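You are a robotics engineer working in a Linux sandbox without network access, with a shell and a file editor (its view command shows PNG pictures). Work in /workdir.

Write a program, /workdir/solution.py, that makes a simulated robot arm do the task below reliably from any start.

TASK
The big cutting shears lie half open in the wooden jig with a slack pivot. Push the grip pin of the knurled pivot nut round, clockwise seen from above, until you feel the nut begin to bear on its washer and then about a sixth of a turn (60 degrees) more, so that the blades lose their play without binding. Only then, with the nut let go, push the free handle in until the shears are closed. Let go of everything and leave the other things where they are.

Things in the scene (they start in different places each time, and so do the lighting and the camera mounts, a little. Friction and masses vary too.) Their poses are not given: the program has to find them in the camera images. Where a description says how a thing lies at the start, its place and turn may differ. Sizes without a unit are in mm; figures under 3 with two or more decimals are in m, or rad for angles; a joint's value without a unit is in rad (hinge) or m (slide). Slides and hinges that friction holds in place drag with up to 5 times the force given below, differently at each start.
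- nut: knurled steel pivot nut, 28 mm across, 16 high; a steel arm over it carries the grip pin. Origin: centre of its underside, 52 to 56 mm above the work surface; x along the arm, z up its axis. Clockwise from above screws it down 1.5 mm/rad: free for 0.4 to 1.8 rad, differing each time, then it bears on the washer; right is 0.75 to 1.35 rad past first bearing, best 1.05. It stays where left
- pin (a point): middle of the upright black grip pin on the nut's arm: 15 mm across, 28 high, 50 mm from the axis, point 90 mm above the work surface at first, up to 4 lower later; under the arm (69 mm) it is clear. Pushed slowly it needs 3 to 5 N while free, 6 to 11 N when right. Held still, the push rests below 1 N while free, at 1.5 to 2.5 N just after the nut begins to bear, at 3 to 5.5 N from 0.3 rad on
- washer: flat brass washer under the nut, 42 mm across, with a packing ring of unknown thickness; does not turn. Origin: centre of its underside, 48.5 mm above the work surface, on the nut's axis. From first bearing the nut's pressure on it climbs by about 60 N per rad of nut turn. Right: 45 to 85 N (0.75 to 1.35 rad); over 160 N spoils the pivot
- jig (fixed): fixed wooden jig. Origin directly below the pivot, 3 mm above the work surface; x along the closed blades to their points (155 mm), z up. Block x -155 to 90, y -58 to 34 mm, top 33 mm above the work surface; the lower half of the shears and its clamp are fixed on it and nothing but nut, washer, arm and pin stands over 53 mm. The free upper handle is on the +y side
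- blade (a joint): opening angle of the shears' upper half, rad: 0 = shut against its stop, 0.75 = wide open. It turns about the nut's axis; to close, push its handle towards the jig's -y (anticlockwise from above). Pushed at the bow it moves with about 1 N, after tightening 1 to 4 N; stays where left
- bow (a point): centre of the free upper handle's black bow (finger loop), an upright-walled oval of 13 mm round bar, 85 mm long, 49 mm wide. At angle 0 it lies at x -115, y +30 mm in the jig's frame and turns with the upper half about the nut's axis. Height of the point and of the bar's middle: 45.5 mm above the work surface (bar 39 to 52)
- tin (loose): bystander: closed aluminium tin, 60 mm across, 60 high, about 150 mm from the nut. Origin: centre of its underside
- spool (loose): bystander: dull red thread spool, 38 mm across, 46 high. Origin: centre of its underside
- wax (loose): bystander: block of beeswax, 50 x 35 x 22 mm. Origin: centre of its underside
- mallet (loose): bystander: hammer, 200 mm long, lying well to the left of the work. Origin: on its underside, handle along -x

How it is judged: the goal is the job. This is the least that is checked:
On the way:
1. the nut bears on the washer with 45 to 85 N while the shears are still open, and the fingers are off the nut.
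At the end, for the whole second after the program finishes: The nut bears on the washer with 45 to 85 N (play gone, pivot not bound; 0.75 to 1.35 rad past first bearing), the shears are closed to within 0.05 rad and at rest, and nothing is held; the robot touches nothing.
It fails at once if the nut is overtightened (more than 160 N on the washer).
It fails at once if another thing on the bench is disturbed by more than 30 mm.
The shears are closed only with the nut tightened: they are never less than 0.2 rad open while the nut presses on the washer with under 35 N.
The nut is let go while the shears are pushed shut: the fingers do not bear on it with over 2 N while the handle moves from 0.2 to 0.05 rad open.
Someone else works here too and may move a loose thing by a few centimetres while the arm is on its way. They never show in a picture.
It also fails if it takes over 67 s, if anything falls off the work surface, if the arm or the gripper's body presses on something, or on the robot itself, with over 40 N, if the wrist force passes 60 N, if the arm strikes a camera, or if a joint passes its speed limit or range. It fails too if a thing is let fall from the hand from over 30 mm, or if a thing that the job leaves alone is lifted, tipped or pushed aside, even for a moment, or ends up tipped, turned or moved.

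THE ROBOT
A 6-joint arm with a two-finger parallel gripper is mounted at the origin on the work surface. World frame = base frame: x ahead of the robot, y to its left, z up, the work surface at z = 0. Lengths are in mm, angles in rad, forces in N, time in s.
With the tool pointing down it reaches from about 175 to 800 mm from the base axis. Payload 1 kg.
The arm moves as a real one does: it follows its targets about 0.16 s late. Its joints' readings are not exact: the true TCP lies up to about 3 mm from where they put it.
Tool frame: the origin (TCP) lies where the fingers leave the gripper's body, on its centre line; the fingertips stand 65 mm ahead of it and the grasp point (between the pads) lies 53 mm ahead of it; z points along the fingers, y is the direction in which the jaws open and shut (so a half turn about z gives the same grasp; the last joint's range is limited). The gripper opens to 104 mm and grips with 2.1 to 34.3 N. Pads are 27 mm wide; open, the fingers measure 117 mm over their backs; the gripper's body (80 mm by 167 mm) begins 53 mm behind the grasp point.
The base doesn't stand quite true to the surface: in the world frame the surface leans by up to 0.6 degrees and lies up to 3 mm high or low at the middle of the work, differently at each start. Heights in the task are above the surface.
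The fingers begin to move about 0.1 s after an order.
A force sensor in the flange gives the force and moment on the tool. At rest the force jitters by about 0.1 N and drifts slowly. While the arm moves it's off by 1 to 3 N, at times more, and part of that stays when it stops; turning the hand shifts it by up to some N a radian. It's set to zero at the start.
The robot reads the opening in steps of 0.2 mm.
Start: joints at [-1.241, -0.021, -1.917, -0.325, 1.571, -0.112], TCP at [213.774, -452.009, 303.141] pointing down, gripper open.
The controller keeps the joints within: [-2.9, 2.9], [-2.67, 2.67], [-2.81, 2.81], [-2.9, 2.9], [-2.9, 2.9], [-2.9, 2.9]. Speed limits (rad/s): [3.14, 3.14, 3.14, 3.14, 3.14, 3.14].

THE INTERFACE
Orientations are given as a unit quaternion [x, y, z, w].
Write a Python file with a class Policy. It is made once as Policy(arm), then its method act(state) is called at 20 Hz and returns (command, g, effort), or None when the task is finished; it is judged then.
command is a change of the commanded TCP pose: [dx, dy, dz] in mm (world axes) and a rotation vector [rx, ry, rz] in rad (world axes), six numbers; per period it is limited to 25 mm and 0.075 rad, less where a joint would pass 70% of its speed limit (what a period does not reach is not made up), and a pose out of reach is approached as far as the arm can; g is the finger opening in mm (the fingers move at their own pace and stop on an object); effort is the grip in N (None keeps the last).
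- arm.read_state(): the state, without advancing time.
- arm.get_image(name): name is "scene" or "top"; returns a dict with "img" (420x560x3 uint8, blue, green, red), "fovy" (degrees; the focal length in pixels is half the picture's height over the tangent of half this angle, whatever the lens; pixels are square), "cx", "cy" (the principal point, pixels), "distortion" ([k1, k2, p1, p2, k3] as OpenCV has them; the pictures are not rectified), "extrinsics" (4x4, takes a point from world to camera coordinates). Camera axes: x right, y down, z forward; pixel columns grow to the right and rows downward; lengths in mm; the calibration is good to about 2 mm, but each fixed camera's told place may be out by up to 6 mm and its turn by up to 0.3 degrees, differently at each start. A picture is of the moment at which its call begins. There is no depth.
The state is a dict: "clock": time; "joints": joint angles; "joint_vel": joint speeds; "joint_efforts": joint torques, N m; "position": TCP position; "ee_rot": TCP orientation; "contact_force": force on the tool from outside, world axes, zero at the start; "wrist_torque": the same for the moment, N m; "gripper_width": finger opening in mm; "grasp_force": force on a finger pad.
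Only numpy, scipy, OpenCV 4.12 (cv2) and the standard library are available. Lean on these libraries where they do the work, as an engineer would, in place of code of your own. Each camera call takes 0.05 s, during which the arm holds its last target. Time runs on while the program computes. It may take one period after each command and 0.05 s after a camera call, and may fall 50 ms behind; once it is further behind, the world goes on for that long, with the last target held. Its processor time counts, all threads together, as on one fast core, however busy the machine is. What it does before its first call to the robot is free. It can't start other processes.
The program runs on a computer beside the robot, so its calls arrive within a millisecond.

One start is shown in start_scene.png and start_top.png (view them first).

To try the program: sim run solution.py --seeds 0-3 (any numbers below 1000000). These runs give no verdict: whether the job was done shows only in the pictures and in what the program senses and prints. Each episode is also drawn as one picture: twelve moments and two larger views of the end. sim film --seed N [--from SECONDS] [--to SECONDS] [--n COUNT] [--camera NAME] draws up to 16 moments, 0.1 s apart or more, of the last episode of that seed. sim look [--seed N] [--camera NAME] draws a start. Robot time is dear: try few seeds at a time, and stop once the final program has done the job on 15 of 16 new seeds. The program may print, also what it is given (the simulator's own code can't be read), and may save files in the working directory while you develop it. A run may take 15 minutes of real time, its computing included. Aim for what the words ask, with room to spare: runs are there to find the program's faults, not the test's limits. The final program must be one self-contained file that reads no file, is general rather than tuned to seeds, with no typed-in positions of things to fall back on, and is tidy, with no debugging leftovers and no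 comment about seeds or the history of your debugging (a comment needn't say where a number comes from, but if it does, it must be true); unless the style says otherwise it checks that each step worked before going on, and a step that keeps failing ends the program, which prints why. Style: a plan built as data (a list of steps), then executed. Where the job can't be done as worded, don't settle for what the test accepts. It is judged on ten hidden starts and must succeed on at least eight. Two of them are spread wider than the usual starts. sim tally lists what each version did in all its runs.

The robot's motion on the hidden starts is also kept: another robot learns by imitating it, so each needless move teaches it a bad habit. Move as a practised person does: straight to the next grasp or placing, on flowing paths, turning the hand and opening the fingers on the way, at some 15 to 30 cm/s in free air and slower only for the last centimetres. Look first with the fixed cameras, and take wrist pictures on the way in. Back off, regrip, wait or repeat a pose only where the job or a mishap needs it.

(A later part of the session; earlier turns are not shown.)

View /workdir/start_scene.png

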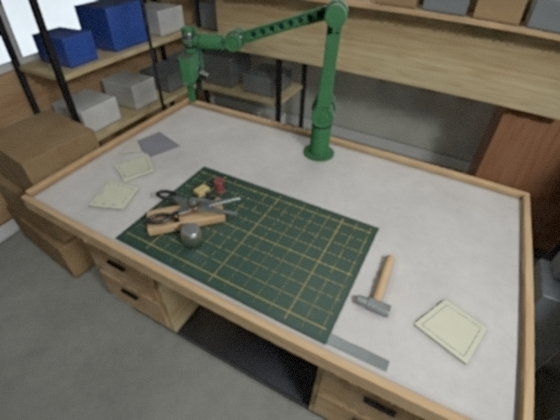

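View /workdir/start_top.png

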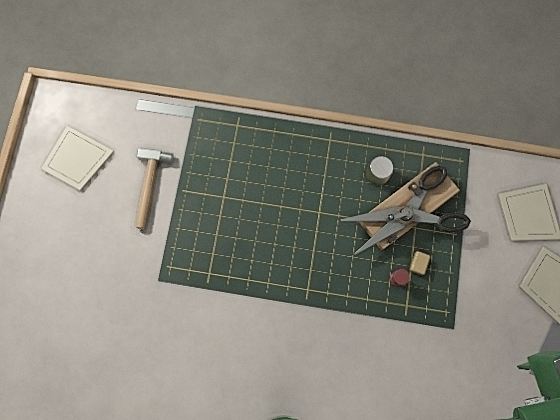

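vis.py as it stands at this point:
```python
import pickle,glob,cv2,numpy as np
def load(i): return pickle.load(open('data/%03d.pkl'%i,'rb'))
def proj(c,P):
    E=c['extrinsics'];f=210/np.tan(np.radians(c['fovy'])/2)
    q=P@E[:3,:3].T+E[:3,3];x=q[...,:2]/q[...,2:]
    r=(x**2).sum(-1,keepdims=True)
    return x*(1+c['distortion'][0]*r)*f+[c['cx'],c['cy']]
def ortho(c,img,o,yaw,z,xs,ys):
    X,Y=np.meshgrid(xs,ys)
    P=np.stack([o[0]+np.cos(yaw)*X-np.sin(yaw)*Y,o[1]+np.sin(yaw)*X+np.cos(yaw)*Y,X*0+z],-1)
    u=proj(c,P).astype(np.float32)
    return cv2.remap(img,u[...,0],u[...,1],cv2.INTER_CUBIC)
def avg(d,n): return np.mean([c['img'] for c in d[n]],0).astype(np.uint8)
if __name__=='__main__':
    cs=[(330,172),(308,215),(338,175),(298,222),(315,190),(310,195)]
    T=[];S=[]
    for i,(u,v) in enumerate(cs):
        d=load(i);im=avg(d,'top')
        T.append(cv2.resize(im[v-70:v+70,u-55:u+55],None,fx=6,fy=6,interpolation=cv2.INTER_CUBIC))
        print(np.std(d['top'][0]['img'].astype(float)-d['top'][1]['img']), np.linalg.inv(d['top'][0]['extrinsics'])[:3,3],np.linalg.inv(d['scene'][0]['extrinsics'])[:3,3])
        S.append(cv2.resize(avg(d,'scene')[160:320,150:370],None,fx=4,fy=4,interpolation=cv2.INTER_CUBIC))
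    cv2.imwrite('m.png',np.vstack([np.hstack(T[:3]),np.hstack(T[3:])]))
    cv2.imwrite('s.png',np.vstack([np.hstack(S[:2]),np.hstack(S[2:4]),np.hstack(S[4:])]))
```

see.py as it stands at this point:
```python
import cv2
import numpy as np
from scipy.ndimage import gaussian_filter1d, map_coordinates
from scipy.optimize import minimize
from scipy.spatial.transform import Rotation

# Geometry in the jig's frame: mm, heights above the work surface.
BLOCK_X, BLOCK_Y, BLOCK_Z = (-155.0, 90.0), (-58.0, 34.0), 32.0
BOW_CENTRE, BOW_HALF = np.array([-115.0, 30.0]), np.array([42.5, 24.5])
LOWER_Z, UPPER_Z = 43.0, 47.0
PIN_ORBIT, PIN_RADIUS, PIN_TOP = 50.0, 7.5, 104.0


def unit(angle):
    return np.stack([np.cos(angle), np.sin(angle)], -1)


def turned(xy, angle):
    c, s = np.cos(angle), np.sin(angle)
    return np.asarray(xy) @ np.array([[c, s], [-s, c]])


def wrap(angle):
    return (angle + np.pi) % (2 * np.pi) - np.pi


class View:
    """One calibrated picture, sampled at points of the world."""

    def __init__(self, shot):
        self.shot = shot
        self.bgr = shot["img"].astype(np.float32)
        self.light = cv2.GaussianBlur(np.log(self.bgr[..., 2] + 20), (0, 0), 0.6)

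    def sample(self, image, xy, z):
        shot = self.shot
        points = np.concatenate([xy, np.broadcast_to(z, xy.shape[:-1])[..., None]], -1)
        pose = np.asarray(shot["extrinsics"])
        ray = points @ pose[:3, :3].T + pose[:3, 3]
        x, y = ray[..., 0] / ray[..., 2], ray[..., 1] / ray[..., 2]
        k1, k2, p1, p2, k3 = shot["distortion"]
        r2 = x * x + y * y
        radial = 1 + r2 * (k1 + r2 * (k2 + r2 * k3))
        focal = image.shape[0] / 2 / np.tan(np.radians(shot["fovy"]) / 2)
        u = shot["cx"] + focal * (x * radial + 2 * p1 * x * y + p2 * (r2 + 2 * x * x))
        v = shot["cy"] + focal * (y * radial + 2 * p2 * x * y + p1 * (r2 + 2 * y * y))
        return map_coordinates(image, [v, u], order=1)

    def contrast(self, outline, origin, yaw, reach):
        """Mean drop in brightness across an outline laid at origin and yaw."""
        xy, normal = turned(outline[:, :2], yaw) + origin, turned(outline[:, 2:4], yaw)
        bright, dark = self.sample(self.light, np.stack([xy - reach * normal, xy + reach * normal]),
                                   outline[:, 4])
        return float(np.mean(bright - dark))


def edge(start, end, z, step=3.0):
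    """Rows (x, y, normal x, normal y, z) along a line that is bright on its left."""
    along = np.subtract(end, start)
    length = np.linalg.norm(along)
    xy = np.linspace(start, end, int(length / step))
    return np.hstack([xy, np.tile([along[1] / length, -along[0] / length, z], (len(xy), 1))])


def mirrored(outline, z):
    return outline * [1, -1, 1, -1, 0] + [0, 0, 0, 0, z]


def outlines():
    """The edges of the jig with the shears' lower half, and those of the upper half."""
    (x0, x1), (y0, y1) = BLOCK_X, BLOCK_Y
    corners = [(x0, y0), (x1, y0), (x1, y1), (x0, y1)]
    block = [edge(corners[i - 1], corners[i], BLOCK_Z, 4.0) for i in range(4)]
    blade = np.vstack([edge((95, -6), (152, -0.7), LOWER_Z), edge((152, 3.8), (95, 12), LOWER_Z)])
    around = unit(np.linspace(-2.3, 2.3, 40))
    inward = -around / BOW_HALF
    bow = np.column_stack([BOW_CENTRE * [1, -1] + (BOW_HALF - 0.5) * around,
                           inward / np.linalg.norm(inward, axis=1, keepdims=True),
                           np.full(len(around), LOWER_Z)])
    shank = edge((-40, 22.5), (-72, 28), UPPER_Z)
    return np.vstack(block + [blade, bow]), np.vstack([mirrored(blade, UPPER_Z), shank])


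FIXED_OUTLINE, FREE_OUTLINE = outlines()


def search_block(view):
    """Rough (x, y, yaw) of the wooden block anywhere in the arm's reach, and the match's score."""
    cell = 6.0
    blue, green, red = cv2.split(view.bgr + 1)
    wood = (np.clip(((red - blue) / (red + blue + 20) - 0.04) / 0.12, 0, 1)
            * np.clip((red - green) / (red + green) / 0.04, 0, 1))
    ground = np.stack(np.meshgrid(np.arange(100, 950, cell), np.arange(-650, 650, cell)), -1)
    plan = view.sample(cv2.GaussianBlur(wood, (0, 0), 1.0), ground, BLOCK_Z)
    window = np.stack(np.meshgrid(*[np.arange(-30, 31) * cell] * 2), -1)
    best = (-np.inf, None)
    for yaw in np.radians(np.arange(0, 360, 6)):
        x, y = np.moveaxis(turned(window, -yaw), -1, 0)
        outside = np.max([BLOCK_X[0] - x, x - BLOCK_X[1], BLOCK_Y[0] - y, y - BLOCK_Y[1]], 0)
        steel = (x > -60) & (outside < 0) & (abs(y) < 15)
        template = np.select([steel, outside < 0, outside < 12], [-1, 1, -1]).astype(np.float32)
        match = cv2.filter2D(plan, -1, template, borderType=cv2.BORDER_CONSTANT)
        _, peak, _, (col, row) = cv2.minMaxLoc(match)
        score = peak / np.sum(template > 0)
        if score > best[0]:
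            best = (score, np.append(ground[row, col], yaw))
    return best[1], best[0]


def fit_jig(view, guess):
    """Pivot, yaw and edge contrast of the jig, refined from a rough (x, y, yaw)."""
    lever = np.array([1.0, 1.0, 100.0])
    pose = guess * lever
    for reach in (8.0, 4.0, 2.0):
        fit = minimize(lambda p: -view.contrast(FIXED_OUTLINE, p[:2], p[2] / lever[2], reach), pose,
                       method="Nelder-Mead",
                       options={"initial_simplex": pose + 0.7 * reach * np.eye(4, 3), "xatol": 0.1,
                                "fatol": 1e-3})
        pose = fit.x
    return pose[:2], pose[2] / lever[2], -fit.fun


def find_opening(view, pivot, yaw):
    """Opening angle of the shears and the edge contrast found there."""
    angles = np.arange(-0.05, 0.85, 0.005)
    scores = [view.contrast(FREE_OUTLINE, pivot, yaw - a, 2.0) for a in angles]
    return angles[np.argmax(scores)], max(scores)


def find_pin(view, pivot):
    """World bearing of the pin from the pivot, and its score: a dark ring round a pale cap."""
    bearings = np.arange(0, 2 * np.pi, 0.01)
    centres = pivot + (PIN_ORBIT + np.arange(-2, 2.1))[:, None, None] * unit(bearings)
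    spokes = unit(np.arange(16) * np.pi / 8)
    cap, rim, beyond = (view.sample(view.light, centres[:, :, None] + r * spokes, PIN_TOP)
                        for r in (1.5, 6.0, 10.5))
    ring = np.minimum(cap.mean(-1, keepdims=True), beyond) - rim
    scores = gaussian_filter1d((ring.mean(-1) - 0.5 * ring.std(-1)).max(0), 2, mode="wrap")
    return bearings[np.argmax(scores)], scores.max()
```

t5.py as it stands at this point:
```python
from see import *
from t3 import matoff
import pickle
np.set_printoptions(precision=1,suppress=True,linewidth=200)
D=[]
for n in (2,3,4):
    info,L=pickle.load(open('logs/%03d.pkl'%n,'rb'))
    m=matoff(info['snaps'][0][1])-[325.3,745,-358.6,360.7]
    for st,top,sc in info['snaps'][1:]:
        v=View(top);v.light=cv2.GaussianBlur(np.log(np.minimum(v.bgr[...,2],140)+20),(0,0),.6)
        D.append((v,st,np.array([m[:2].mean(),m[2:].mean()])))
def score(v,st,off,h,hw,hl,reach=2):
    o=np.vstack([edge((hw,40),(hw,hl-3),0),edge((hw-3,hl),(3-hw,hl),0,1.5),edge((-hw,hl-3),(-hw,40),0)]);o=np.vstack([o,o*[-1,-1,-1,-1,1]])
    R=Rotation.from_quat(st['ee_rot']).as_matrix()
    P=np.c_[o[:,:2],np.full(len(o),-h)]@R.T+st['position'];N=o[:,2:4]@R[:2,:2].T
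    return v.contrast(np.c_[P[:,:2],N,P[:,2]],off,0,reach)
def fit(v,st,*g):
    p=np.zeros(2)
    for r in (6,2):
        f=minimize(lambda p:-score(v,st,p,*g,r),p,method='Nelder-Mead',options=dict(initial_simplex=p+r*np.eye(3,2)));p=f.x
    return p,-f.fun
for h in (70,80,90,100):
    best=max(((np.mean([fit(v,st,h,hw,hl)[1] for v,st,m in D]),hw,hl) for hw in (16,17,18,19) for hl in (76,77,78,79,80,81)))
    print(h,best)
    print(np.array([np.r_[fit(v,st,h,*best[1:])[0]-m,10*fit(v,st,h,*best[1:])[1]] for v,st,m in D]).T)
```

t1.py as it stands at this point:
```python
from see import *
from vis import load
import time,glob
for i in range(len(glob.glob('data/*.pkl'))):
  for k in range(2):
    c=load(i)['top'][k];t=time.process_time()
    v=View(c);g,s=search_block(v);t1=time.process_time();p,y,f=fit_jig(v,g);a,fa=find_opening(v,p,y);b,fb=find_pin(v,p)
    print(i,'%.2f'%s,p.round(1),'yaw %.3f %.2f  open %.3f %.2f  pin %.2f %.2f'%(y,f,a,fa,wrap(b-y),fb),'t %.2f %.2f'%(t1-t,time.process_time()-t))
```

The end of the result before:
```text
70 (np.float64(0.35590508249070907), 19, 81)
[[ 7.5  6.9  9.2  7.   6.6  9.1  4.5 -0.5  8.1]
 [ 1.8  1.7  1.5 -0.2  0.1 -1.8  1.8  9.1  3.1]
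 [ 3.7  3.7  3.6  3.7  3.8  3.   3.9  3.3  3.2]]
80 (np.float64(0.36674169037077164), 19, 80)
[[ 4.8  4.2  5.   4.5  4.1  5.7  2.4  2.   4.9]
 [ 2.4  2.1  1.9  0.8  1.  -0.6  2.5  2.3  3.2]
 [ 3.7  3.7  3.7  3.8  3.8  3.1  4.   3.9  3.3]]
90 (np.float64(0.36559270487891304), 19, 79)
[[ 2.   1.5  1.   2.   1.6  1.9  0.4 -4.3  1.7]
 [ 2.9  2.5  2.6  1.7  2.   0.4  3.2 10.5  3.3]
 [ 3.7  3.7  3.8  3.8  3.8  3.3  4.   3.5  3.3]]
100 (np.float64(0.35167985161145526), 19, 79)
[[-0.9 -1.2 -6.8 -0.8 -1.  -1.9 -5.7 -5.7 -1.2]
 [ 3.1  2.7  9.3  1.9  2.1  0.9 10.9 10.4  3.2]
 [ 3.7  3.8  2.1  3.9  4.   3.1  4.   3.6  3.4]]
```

```bash
cd /workdir; cat > solution.py <<'E'
"""Tighten the pivot nut of a pair of shears by feel, then push the shears shut.

The top camera finds the jig, the pin and the shears' opening; a second picture, of the hand
itself, takes out the camera's mounting error. The pin is pushed round with the inside of one
finger, whose pad force, unlike the wrist sensor, is not upset by turning the hand: it is level
while the nut runs free and climbs from where it bears. The handle is pushed with the shut fingers.

Lengths are in mm, angles in rad, forces in N, time in s. The job is the list PLAN at the end.
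"""
from collections import namedtuple

import cv2
import numpy as np
from scipy.interpolate import BSpline
from scipy.ndimage import gaussian_filter1d, map_coordinates
from scipy.optimize import minimize
from scipy.spatial.transform import Rotation

# The work, in the jig's frame; heights are above the work surface.
BLOCK_X, BLOCK_Y, BLOCK_Z = (-155.0, 90.0), (-58.0, 34.0), 32.0
BOW_CENTRE, BOW_HALF = np.array([-115.0, 30.0]), np.array([42.5, 24.5])
LOWER_Z, UPPER_Z = 43.0, 47.0
PIN_ORBIT, PIN_RADIUS, PIN_TOP = 50.0, 7.5, 104.0
THREAD = 1.5                            # mm/rad
MAX_FREE_TURN, TIGHTEN_TURN = 1.8, 1.05

# The robot.
PERIOD, LAG = 0.05, 0.16
REACH = (175.0, 800.0)
FINGER_LENGTH, FINGER_THICKNESS = 65.0, 6.5
PLATE_HALF, PLATE_HEIGHT = (19.0, 79.0), 92.0   # grey plate on the hand's back, above the TCP
SHOULDER_OFFSET = 55.0                  # of the TCP, sideways from the arm's plane
WRIST_RANGE = 2.8                       # of the last joint, less a margin
GRIP = 30.0

# The way of working. Heights are those of the fingertips.
TRAVEL_SPEED, ACCELERATION, TURN_RATE = 280.0, 700.0, 1.35
CLEAR_Z, PIN_PUSH_Z, BOW_PUSH_Z = 125.0, 82.0, 36.0
PIN_JAWS = 50.0
PIN_RUN_UP, BOW_RUN_UP = 0.3, 0.12      # angles short of contact at which the fingers come down
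NUT_RATE = 0.4
BUMP_FORCE = 15.0


class StepFailed(Exception):
    """A step's own check says that it has not worked."""


def unit(angle):
    return np.stack([np.cos(angle), np.sin(angle)], -1)


def turned(xy, angle):
    c, s = np.cos(angle), np.sin(angle)
    return np.asarray(xy) @ np.array([[c, s], [-s, c]])


def wrap(angle):
    return (angle + np.pi) % (2 * np.pi) - np.pi


# ---------------------------------------------------------------------------------- seeing

class View:
    """One calibrated picture, sampled at points of the world."""

    def __init__(self, shot):
        self.shot = shot
        self.bgr = shot["img"].astype(np.float32)
        # In the red channel wood and steel stand out from the green mat and the green hand.
        self.light = cv2.GaussianBlur(np.log(self.bgr[..., 2] + 20), (0, 0), 0.6)

    def sample(self, image, xy, z):
        shot = self.shot
        points = np.concatenate([xy, np.broadcast_to(z, xy.shape[:-1])[..., None]], -1)
        pose = np.asarray(shot["extrinsics"])
        ray = points @ pose[:3, :3].T + pose[:3, 3]
        x, y = ray[..., 0] / ray[..., 2], ray[..., 1] / ray[..., 2]
        k1, k2, p1, p2, k3 = shot["distortion"]
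        r2 = x * x + y * y
        radial = 1 + r2 * (k1 + r2 * (k2 + r2 * k3))
        focal = image.shape[0] / 2 / np.tan(np.radians(shot["fovy"]) / 2)
        u = shot["cx"] + focal * (x * radial + 2 * p1 * x * y + p2 * (r2 + 2 * x * x))
        v = shot["cy"] + focal * (y * radial + 2 * p2 * x * y + p1 * (r2 + 2 * y * y))
        return map_coordinates(image, [v, u], order=1)

    def drops(self, outline, origin, yaw, reach):
        """The fall in brightness across each point of an outline laid at origin and yaw."""
        xy, normal = turned(outline[:, :2], yaw) + origin, turned(outline[:, 2:4], yaw)
        sides = np.stack([xy - reach * normal, xy + reach * normal])
        bright, dark = self.sample(self.light, sides, outline[:, 4])
        return bright - dark


def edge(start, end, z, step=3.0):
    """Outline rows (x, y, normal x, normal y, z) along a line that is bright on its left."""
    along = np.subtract(end, start)
    length = np.linalg.norm(along)
    xy = np.linspace(start, end, int(length / step))
    return np.hstack([xy, np.tile([along[1] / length, -along[0] / length, z], (len(xy), 1))])


def make_outlines():
    """Edges of the jig with the shears' lower half, of the upper half, and of the hand's plate."""
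    (x0, x1), (y0, y1) = BLOCK_X, BLOCK_Y
    corners = [(x0, y0), (x1, y0), (x1, y1), (x0, y1)]
    block = [edge(corners[i - 1], corners[i], BLOCK_Z, 4.0) for i in range(4)]
    around = unit(np.linspace(-2.3, 2.3, 40))
    inward = -around / BOW_HALF
    bow = np.column_stack([BOW_CENTRE * [1, -1] + (BOW_HALF - 0.5) * around,
                           inward / np.linalg.norm(inward, axis=1, keepdims=True),
                           np.full(len(around), LOWER_Z)])
    lower = [edge((95, -6), (152, -0.7), LOWER_Z), edge((152, 3.8), (95, 12), LOWER_Z), bow]
    upper = [edge((152, 0.7), (95, 6), UPPER_Z), edge((95, -12), (152, -3.8), UPPER_Z),
             edge((-40, 22.5), (-72, 28), UPPER_Z, 1.5), edge((-81, 13.5), (-66, 6), UPPER_Z, 1.5)]
    w, h = PLATE_HALF
    plate_end = np.vstack([edge((w, 40), (w, h - 3), 0), edge((w - 3, h), (3 - w, h), 0, 1.5),
                           edge((-w, h - 3), (-w, 40), 0)])
    return np.vstack(block + lower), np.vstack(upper), np.vstack([plate_end, -plate_end])


JIG_OUTLINE, UPPER_OUTLINE, PLATE_OUTLINE = make_outlines()


def either_way(drops):
    """Mean contrast of edges that may also lie against the pale bench, and so be reversed."""
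    return np.maximum(drops, -0.7 * drops).mean()


def climb(score, start, step):
    """The local maximum of score near start, and its value."""
    simplex = start + step * np.eye(len(start) + 1, len(start))
    fit = minimize(lambda p: -score(p), start, method="Nelder-Mead",
                   options={"initial_simplex": simplex, "xatol": 0.1, "fatol": 1e-3})
    return fit.x, -fit.fun


def block_candidates(view, count=3):
    """The likeliest rough poses (x, y, yaw) of the wooden block within the arm's reach."""
    cell = 6.0
    blue, green, red = cv2.split(view.bgr + 1)
    wood = (np.clip(((red - blue) / (red + blue + 20) - 0.04) / 0.12, 0, 1)
            * np.clip((red - green) / (red + green) / 0.04, 0, 1))
    ground = np.stack(np.meshgrid(np.arange(0, 960, cell), np.arange(-720, 720, cell)), -1)
    plan = view.sample(cv2.GaussianBlur(wood, (0, 0), 1.0), ground, BLOCK_Z)
    distance = np.linalg.norm(ground, axis=-1)
    reachable = ((distance > REACH[0]) & (distance < REACH[1])).astype(np.uint8)
    window = np.stack(np.meshgrid(*[np.arange(-30, 31) * cell] * 2), -1)
    matches = []
    for yaw in np.radians(np.arange(0, 360, 8)):
        x, y = np.moveaxis(turned(window, -yaw), -1, 0)
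        outside = np.max([BLOCK_X[0] - x, x - BLOCK_X[1], BLOCK_Y[0] - y, y - BLOCK_Y[1]], 0)
        steel = (x > -60) & (outside < 0) & (abs(y) < 15)
        template = np.select([steel, outside < 0, outside < 12], [-1, 1, -1]).astype(np.float32)
        _, peak, _, (col, row) = cv2.minMaxLoc(cv2.filter2D(plan, -1, template), reachable)
        matches.append((peak, np.append(ground[row, col], yaw)))
    poses = []
    for _, pose in sorted(matches, key=lambda match: -match[0]):
        if all(np.linalg.norm(pose[:2] - p[:2]) > 50 or abs(wrap(pose[2] - p[2])) > 0.5 for p in poses):
            poses.append(pose)
    return poses[:count]


def find_jig(view):
    """The pivot's place, the jig's yaw, and the contrast along its edges."""
    scale = np.array([1.0, 1.0, 100.0])
    fits = []
    for guess in block_candidates(view):
        pose = guess * scale
        for reach in (8.0, 4.0, 2.0):
            pose, contrast = climb(
                lambda p: either_way(view.drops(JIG_OUTLINE, p[:2], p[2] / scale[2], reach)),
                pose, 0.7 * reach)
        fits.append((pose[:2], pose[2] / scale[2], contrast))
    return max(fits, key=lambda fit: fit[2])


def find_opening(view, pivot, yaw):
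    """The opening angle of the open shears, and the contrast along the upper half's edges."""
    angles = np.arange(0.15, 0.8, 0.005)
    scores = [either_way(view.drops(UPPER_OUTLINE, pivot, yaw - angle, 2.0)) for angle in angles]
    return angles[np.argmax(scores)], max(scores)


def find_pin(view, pivot):
    """The pin's direction from the pivot, and its contrast: a dark ring round a pale cap."""
    angles = np.arange(0, 2 * np.pi, 0.01)
    centres = pivot + (PIN_ORBIT + np.arange(-2, 3))[:, None, None] * unit(angles)
    spokes = unit(np.arange(16) * np.pi / 8)
    cap, rim, beyond = (view.sample(view.light, centres[:, :, None] + r * spokes, PIN_TOP)
                        for r in (1.5, 6.0, 10.5))
    ring = np.minimum(cap.mean(-1, keepdims=True), beyond) - rim
    scores = gaussian_filter1d((ring.mean(-1) - 0.5 * ring.std(-1)).max(0), 2, mode="wrap")
    return angles[np.argmax(scores)], scores.max()


def find_camera_error(view, state):
    """How far from its joints' reading the camera sees the hand, and the plate's contrast."""
    axes = Rotation.from_quat(state["ee_rot"]).as_matrix()
    local = np.column_stack([PLATE_OUTLINE[:, :2], np.full(len(PLATE_OUTLINE), -PLATE_HEIGHT)])
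    points = local @ axes.T + state["position"]
    outline = np.column_stack([points[:, :2], PLATE_OUTLINE[:, 2:4] @ axes[:2, :2].T, points[:, 2]])

    def contrast(shift):
        return np.minimum(view.drops(outline, shift, 0.0, 2.0), 0.6).mean(-1)   # glints are capped

    shifts = np.stack(np.meshgrid(*[np.arange(-16.0, 17.0, 2.0)] * 2), -1).reshape(-1, 1, 2)
    return climb(contrast, shifts[np.argmax(contrast(shifts)), 0], 1.0)


# ---------------------------------------------------------------------------------- feeling

def find_bearing(turns, forces):
    """Fit a level force that bends into a climb to the latest part of the push.

    Returns the turn at the bend and the climb in force since then."""
    recent = turns > turns[-1] - 1.0
    turns, forces = turns[recent], forces[recent]
    bends = np.arange(turns[0] + 0.05, turns[-1] - 0.2, 0.01)
    if not len(bends):
        return turns[0], 0.0
    ramps = np.maximum(turns - bends[:, None], 0)
    ramps -= ramps.mean(1, keepdims=True)
    covariance, variance = ramps @ forces, (ramps ** 2).sum(1)
    best = np.argmax(covariance / np.sqrt(variance))
    return bends[best], covariance[best] / variance[best] * (turns[-1] - bends[best])


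# ---------------------------------------------------------------------------------- moving

class Hand:
    """The gripper, pointing down. A pose is (x, y, fingertip height, yaw).

    The motions are generators that yield one command a period."""

    def __init__(self, state):
        self.state = state
        self.jaws = state["gripper_width"]
        self.rotation = Rotation.from_quat(state["ee_rot"])
        x_axis = self.rotation.apply([1, 0, 0])
        self.target = np.append(np.subtract(state["position"], [0, 0, FINGER_LENGTH]),
                                np.arctan2(x_axis[1], x_axis[0]))

    @property
    def force(self):
        return np.asarray(self.state["contact_force"])

    @property
    def push(self):
        """Force on the one pad that touches; the reading is the mean of both pads."""
        return 2 * self.state["grasp_force"]

    def measured(self):
        """Where the point between the pads is in plan, and the hand's yaw."""
        axes = Rotation.from_quat(self.state["ee_rot"]).as_matrix()
        between = self.state["position"] + (FINGER_LENGTH - 10) * axes[:, 2]
        return between[:2], np.arctan2(axes[1, 0], axes[0, 0])

    def command(self, pose):
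        """Move the target to pose, as far as one period allows."""
        step = pose - self.target
        step /= max(1.0, np.linalg.norm(step[:3]) / 24.0, abs(step[3]) / 0.072)
        self.target = self.target + step
        turn = (Rotation.from_euler("xz", [np.pi, self.target[3]]) * self.rotation.inv()).as_rotvec()
        turn /= max(1.0, np.linalg.norm(turn) / 0.074)
        self.rotation = Rotation.from_rotvec(turn) * self.rotation
        return np.append(step[:3], turn), self.jaws, GRIP

    def sweep(self, *poses, landing=0.0):
        """One flowing move that rounds the corners at poses and ends on the last of them.

        Over the last `landing` mm it goes slower and fails if the fingers come down on something."""
        points = np.array([self.target, *poses])
        degree = min(2, len(poses))
        knots = np.r_[[0] * degree, np.linspace(0, 1, len(points) - degree + 1), [1] * degree]
        path = BSpline(knots, points, degree)(np.linspace(0, 1, 400))
        steps = np.diff(path, axis=0)
        lengths = np.maximum(np.linalg.norm(steps[:, :3], axis=1),
                             abs(steps[:, 3]) * TRAVEL_SPEED / TURN_RATE) + 1e-6
        gone = np.r_[0, np.cumsum(lengths)]
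        left = gone[-1] - gone
        braking = np.sqrt(2 * ACCELERATION * np.maximum(left - landing, 0) + 80.0 ** 2)
        speeds = np.minimum(np.sqrt(2 * ACCELERATION * np.minimum(gone, left)), TRAVEL_SPEED)
        speeds = np.minimum(speeds, braking) if landing else speeds
        times = np.r_[0, np.cumsum(2 * lengths / (speeds[1:] + speeds[:-1]))]
        free_force = self.force[2]
        for now in np.arange(PERIOD, times[-1] + PERIOD, PERIOD):
            if np.interp(now, times, left) >= landing:
                free_force += 0.3 * (self.force[2] - free_force)
            elif self.force[2] - free_force > BUMP_FORCE:
                raise StepFailed("the fingers came down on something")
            yield self.command(np.array([np.interp(now, times, column) for column in path.T]))


def lifted(pose, z):
    return np.array([pose[0], pose[1], max(pose[2], z), pose[3]])


def yaw_limits(xy):
    """The least and greatest yaw that the last joint allows with the hand above xy."""
    first_joint = np.arctan2(xy[1], xy[0]) - np.arcsin(SHOULDER_OFFSET / np.linalg.norm(xy))
    return first_joint - WRIST_RANGE, first_joint + WRIST_RANGE


def choose_yaw(yaw, turn, xy, present):
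    """Of the half turns of yaw, the one that leaves most room for a further turn, else the nearest."""
    low, high = yaw_limits(xy)
    options = wrap(yaw) + np.pi * np.arange(-2, 3)
    beyond = sum(np.maximum(low - y, 0) + np.maximum(y - high, 0) for y in (options, options + turn))
    return options[np.argmin(beyond + 0.05 * abs(options - present))]


# ---------------------------------------------------------------------------------- the job

class Job:
    """What is known about the work, and the steps of the plan.

    A `turn` is the nut's, clockwise from where it stood at first."""

    def __init__(self, arm):
        self.arm = arm
        self.hand = Hand(arm.read_state())
        self.seen_pivot = self.pivot = None     # as the camera and as the arm would put it
        self.jig_yaw = self.opening = self.pin_angle = None
        self.pin_yaw = self.bow_yaw = None      # the hand's yaw at turn 0 and at opening 0
        self.turn = 0.0
        self.pushes = []                        # (turn, force) while the nut was turning steadily
        self.bearing = None                     # turn at which the nut began to bear

    def pin_pose(self, turn):
        """The pose at which the trailing pad touches the pin."""
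        angle = self.pin_angle - turn
        pin = self.pivot + PIN_ORBIT * unit(angle)
        yaw = np.clip(self.pin_yaw - turn, *yaw_limits(pin))
        backward = unit(self.pin_angle + yaw - self.pin_yaw + np.pi / 2)
        return np.r_[pin - (PIN_JAWS / 2 - PIN_RADIUS) * backward, PIN_PUSH_Z - THREAD * turn, yaw]

    def felt_turn(self):
        """The turn at which the pin would touch the trailing pad where the pad really is."""
        xy, yaw = self.hand.measured()
        face = self.pin_angle + wrap(yaw - self.pin_yaw)
        offset = (xy - self.pivot) @ unit(face + np.pi / 2) + PIN_JAWS / 2 - PIN_RADIUS
        turn = self.pin_angle - face - np.arcsin(np.clip(offset / PIN_ORBIT, -1, 1))
        return self.turn + wrap(turn - self.turn)

    def bow_pose(self, opening):
        """The pose at which the back of the shut fingers touches the outside of the bow."""
        beside = BOW_CENTRE + [0, BOW_HALF[1] + FINGER_THICKNESS]
        xy = self.pivot + turned(beside, self.jig_yaw - opening)
        return np.r_[xy, BOW_PUSH_Z, self.bow_yaw - opening]

    def felt_opening(self):
        """The opening at which the bow would touch the fingers where they really are."""
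        x, y = turned(self.hand.measured()[0] - self.pivot, -self.jig_yaw)
        flank = BOW_CENTRE[1] + BOW_HALF[1] + FINGER_THICKNESS
        return np.arctan2(y, -x) - np.arcsin(flank / np.hypot(x, y))

    def look(self):
        view = View(self.arm.get_image("top"))
        pivot, self.jig_yaw, jig_contrast = find_jig(view)
        self.opening, blade_contrast = find_opening(view, pivot, self.jig_yaw)
        self.pin_angle, pin_contrast = find_pin(view, pivot)
        for name, contrast, least in (("jig", jig_contrast, 0.3), ("free blade", blade_contrast, 0.2),
                                      ("pin", pin_contrast, 0.04)):
            if contrast < least:
                raise StepFailed(f"the {name} is not to be seen")
        self.seen_pivot = self.pivot = pivot
        self.pin_yaw = choose_yaw(self.pin_angle, -(MAX_FREE_TURN + TIGHTEN_TURN), pivot,
                                  self.hand.target[3])
        yield from ()

    def straddle_pin(self):
        hand = self.hand
        goal = self.pin_pose(self.turn - PIN_RUN_UP)
        rise = [lifted(hand.target, CLEAR_Z + 40)] if hand.target[2] < CLEAR_Z else []
        hand.jaws = PIN_JAWS
        yield from hand.sweep(*rise, lifted(goal, CLEAR_Z + 40), lifted(goal, CLEAR_Z - 10), goal,
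                              landing=30.0)

    def sight_hand(self):
        yield self.hand.command(self.hand.target)
        state = self.arm.read_state()
        error, contrast = find_camera_error(View(self.arm.get_image("top")), state)
        if contrast < 0.15:
            raise StepFailed("the hand is not to be seen where it should be")
        self.pivot = self.seen_pivot - error

    def tighten_nut(self):
        hand = self.hand
        ordered = self.turn - PIN_RUN_UP
        misplacement = hand.target - self.pin_pose(ordered)
        rest_force = hand.force
        touched_at, untouched = None, 0
        while self.bearing is None or self.turn < self.bearing + TIGHTEN_TURN - NUT_RATE * LAG:
            ordered += NUT_RATE * PERIOD
            misplacement *= 0.75
            yield hand.command(self.pin_pose(ordered) + misplacement)
            if np.linalg.norm(hand.force - rest_force) > 35:
                raise StepFailed("the nut is stuck")
            if hand.push < 0.3:
                untouched += 1
                if untouched * PERIOD > 0.4 and self.felt_turn() > self.turn + 0.25:
                    raise StepFailed("the finger is not on the pin")
                continue
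            self.turn, untouched = self.felt_turn(), 0
            if touched_at is None:
                touched_at = self.turn
            if self.bearing is None and self.turn > touched_at + 0.1:
                self.feel_for_bearing()

    def feel_for_bearing(self):
        self.pushes.append((self.turn, self.hand.push))
        bend, rise = find_bearing(*np.array(self.pushes).T)
        if rise > 2.2 or (rise > 1.4 and self.turn > bend + 0.5):
            self.bearing = bend
        elif self.turn > MAX_FREE_TURN + TIGHTEN_TURN:
            raise StepFailed("the nut does not begin to bear")

    def let_go_of_pin(self):
        hand = self.hand
        back = self.pin_pose(self.turn - PIN_RUN_UP)
        back[3] = hand.target[3]
        yield from hand.sweep(back, lifted(back, CLEAR_Z))
        if hand.push > 0.3:
            raise StepFailed("a finger still touches the pin")

    def reach_bow(self):
        hand = self.hand
        self.bow_yaw = choose_yaw(self.jig_yaw, -self.opening - BOW_RUN_UP,
                                  self.pivot + turned(BOW_CENTRE, self.jig_yaw), hand.target[3] + self.opening)
        goal = self.bow_pose(self.opening + BOW_RUN_UP)
        hand.jaws = 0.0
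        yield from hand.sweep(lifted(hand.target, CLEAR_Z + 10), lifted(goal, CLEAR_Z + 10),
                              lifted(goal, 70.0), goal, landing=25.0)

    def close_shears(self):
        hand = self.hand
        ordered, rate = self.opening + BOW_RUN_UP, 0.0
        rest_force = hand.force
        felt = []
        while True:
            rate = min(rate + 0.1, np.interp(self.felt_opening(), [0.08, 0.25], [0.14, 0.5]))
            ordered -= rate * PERIOD
            yield hand.command(self.bow_pose(ordered))
            felt.append(self.felt_opening())
            self.opening = min(self.opening, felt[-1])
            push = (hand.force - rest_force)[:2] @ unit(self.jig_yaw - self.opening + np.pi / 2)
            stalled = len(felt) > 6 and felt[-6] - felt[-1] < 0.008
            if stalled and push > 6 and self.opening < 0.04:
                return
            if push > 30 or ordered < -0.35:
                raise StepFailed(f"the shears' stop was not felt (they are {self.opening:.2f} rad open)")

    def withdraw(self):
        hand = self.hand
        back = self.bow_pose(self.opening + BOW_RUN_UP)
        yield from hand.sweep(back, lifted(back, CLEAR_Z))
        if hand.state["position"][2] - FINGER_LENGTH < UPPER_Z + 20:
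            raise StepFailed("the hand has not come clear")

    def rise(self):
        """After a failure: up and clear of the work."""
        yield from self.hand.sweep(lifted(self.hand.target, CLEAR_Z))


# When a step fails, the plan goes on from the step named in `resume`, at most TRIES times.
Step = namedtuple("Step", "name action resume")
TRIES = 3
PLAN = [
    Step("look", Job.look, resume="look"),
    Step("straddle the pin", Job.straddle_pin, resume="straddle the pin"),
    Step("sight the hand", Job.sight_hand, resume="sight the hand"),
    Step("tighten the nut", Job.tighten_nut, resume="straddle the pin"),
    Step("let go of the pin", Job.let_go_of_pin, resume="let go of the pin"),
    Step("reach the bow", Job.reach_bow, resume="reach the bow"),
    Step("close the shears", Job.close_shears, resume="reach the bow"),
    Step("withdraw", Job.withdraw, resume="withdraw"),
]


def execute(plan, job):
    names = [step.name for step in plan]
    failures = dict.fromkeys(names, 0)
    index = 0
    while index < len(plan):
        step = plan[index]
        try:
            yield from step.action(job)
            index += 1
        except StepFailed as failure:
            failures[step.name] += 1
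            print(f"'{step.name}' failed: {failure}")
            if failures[step.name] == TRIES:
                print(f"Giving up: '{step.name}' failed {TRIES} times.")
                yield from job.rise()
                return
            index = names.index(step.resume)
    print(f"Done: the nut bore after {job.bearing:.2f} rad and was turned "
          f"{job.turn - job.bearing:.2f} rad more; the shears are shut.")


class Policy:
    def __init__(self, arm):
        self.job = Job(arm)
        self.commands = execute(PLAN, self.job)

    def act(self, state):
        self.job.hand.state = state
        return next(self.commands, None)
E
cat > devtail.py <<'E'

import pickle,os,time
_P=Policy
class Policy(_P):
    def __init__(s,arm):
        s.log=[];s.shots=[];s.arm=arm
        class A:
            def read_state(_): return arm.read_state()
            def get_image(_,n):
                st=arm.read_state();r=arm.get_image(n);s.shots.append((st,r));return r
        super().__init__(A())
    def act(s,st):
        r=super().act(st);j=s.job
        g=s.commands.gi_yieldfrom
        e=dict(st,cmd=j.hand.target.copy(),step=g.__name__ if g else '',turn=j.turn,bearing=j.bearing)
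        if j.pin_yaw is not None: e['ft']=j.felt_turn();e['fo']=j.felt_opening();e['pivot']=j.pivot
        if not s.log: s.open0=j.opening
        s.log.append(e)
        if r is None:
            s.shots.append((st,s.arm.get_image('top')));s.shots.append((st,s.arm.get_image('scene')))
            info={k:v for k,v in vars(j).items() if k not in('arm','hand')};info['open0']=s.open0
            name='/workdir/logs/%s_%d_%d.pkl'%(TAG,round(j.seen_pivot[0]),round(j.seen_pivot[1]))
            pickle.dump((info,s.log,s.shots),open(name,'wb'));print(name,(j.seen_pivot-j.pivot).round(1),'open',round(j.opening,3))
        return r
E
cat > mk.sh <<'E'
cat solution.py devtail.py > dev.py; echo "TAG='$1'" >> dev.py
E
cat > t1.py <<'E'
from solution import *
import solution
from vis import load
import time,glob
for i in range(len(glob.glob('data/*.pkl'))):
    c=load(i)['top'][0];t=time.process_time()
    v=View(c);p,y,f=find_jig(v);a,fa=find_opening(v,p,y);b,fb=find_pin(v,p);t=time.process_time()-t
    G=solution.gaussian_filter1d;keep=[]
    solution.gaussian_filter1d=lambda *a,**k:(keep.append(G(*a,**k)),keep[-1])[1];find_pin(v,p);solution.gaussian_filter1d=G
    s=keep[0];sec=s[abs(wrap(np.arange(len(s))*.01-b))>.2].max()
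    A=np.arange(.15,.8,.005);so=max(either_way(v.drops(UPPER_OUTLINE,p,y-x,2.)) for x in A if abs(x-a)>.1)
    print(i,p.round(1),'yaw %.3f %.2f  open %.3f %.2f (%.2f) pin %.2f %.2f (%.2f)'%(y,f,a,fa,so,wrap(b-y),fb,sec),'t %.2f'%t)
E
python3 t1.py; sh mk.sh a; sim run dev.py --seeds 0-3
```

```text
0 [598.2 -63.8] yaw 3.086 0.53  open 0.425 0.60 (0.12) pin -0.15 0.27 (-0.01) t 0.34
1 [495.    7.3] yaw 3.761 0.53  open 0.400 0.67 (0.15) pin -0.09 0.23 (0.01) t 0.35
2 [613.8 -79. ] yaw 3.075 0.56  open 0.450 0.59 (0.17) pin -0.04 0.19 (-0.00) t 0.29
3 [484.6  41.8] yaw 3.471 0.61  open 0.525 0.72 (0.18) pin -0.11 0.18 (0.07) t 0.32
4 [5.755e+02 1.000e-01] yaw 2.782 0.56  open 0.395 0.48 (0.13) pin -0.25 0.24 (-0.00) t 0.29
5 [549.6 -11.4] yaw 2.698 0.61  open 0.530 0.47 (0.14) pin -0.02 0.25 (-0.01) t 0.21
6 [554.5 172.8] yaw 3.195 0.51  open 0.510 0.58 (0.17) pin -0.38 0.25 (-0.00) t 0.29
7 [573.7 -71.7] yaw 2.906 0.47  open 0.565 0.53 (0.13) pin -0.18 0.27 (-0.00) t 0.30
8 [596.   67.1] yaw 3.222 0.61  open 0.430 0.65 (0.14) pin -0.30 0.24 (0.01) t 0.34
9 [516.5 112.9] yaw 3.409 0.69  open 0.505 0.80 (0.13) pin -0.26 0.30 (-0.00) t 0.34
10 [526.3 -27.5] yaw 2.756 0.55  open 0.385 0.46 (0.11) pin -0.37 0.29 (0.00) t 0.31
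11 [593.   88.4] yaw 2.597 0.51  open 0.560 0.65 (0.15) pin -0.22 0.19 (-0.01) t 0.27
12 [613.  121.7] yaw 3.137 0.55  open 0.420 0.66 (0.14) pin -0.09 0.27 (-0.00) t 0.21
13 [605.7 180.5] yaw 2.809 0.42  open 0.560 0.68 (0.13) pin -0.20 0.25 (0.01) t 0.20
14 [491.9  53.9] yaw 3.733 0.55  open 0.595 0.54 (0.21) pin -0.11 0.11 (-0.00) t 0.20
15 [586.5   0.8] yaw 2.894 0.46  open 0.490 0.61 (0.10) pin -0.36 0.24 (-0.00) t 0.32
seed 0: ran (18.24 s, 0.09 s of it while the program computed)
  peaks (forces smoothed over 0.04 s; joint_speed as a share of its limit): {'wrist_N': 9.79, 'joint_speed': 0.47}
  printed:
    /workdir/dev.py:356: RuntimeWarning: invalid value encountered in arcsin
      return np.arctan2(y, -x) - np.arcsin(flank / np.hypot(x, y))
    Done: the nut bore after 1.68 rad and was turned 1.00 rad more; the shears are shut.
    /workdir/logs/a_598_-64.pkl [5.7 2. ] open 0.008
seed 1: ran (15.24 s, 0.14 s of it while the program computed)
  peaks (forces smoothed over 0.04 s; joint_speed as a share of its limit): {'wrist_N': 10.71, 'joint_speed': 0.48}
  printed:
    /workdir/dev.py:356: RuntimeWarning: invalid value encountered in arcsin
      return np.arctan2(y, -x) - np.arcsin(flank / np.hypot(x, y))
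    Done: the nut bore after 0.90 rad and was turned 1.00 rad more; the shears are shut.
    /workdir/logs/a_495_7.pkl [-4.4  9.2] open 0.028
seed 2: ran (17.69 s, 0.09 s of it while the program computed)
  peaks (forces smoothed over 0.04 s; joint_speed as a share of its limit): {'wrist_N': 10.92, 'joint_speed': 0.47}
  printed:
    /workdir/dev.py:356: RuntimeWarning: invalid value encountered in arcsin
      return np.arctan2(y, -x) - np.arcsin(flank / np.hypot(x, y))
    Done: the nut bore after 1.52 rad and was turned 1.00 rad more; the shears are shut.
    /workdir/logs/a_614_-79.pkl [8.1 1.7] open 0.02
seed 3: ran (18.68 s, 0.13 s of it while the program computed)
  peaks (forces smoothed over 0.04 s; joint_speed as a share of its limit): {'wrist_N': 8.93, 'joint_speed': 0.47}
  printed:
    /workdir/dev.py:356: RuntimeWarning: invalid value encountered in arcsin
      return np.arctan2(y, -x) - np.arcsin(flank / np.hypot(x, y))
    Done: the nut bore after 1.73 rad and was turned 0.99 rad more; the shears are shut.
    /workdir/logs/a_485_42.pkl [ 0.7 -2. ] open 0.006
seed 0 drawn, picture: /workdir/pics/film_25_0.png
seed 1 drawn, picture: /workdir/pics/film_25_1.png
seed 2 drawn, picture: /workdir/pics/film_25_2.png
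seed 3 drawn, picture: /workdir/pics/film_25_3.png
4 run
```

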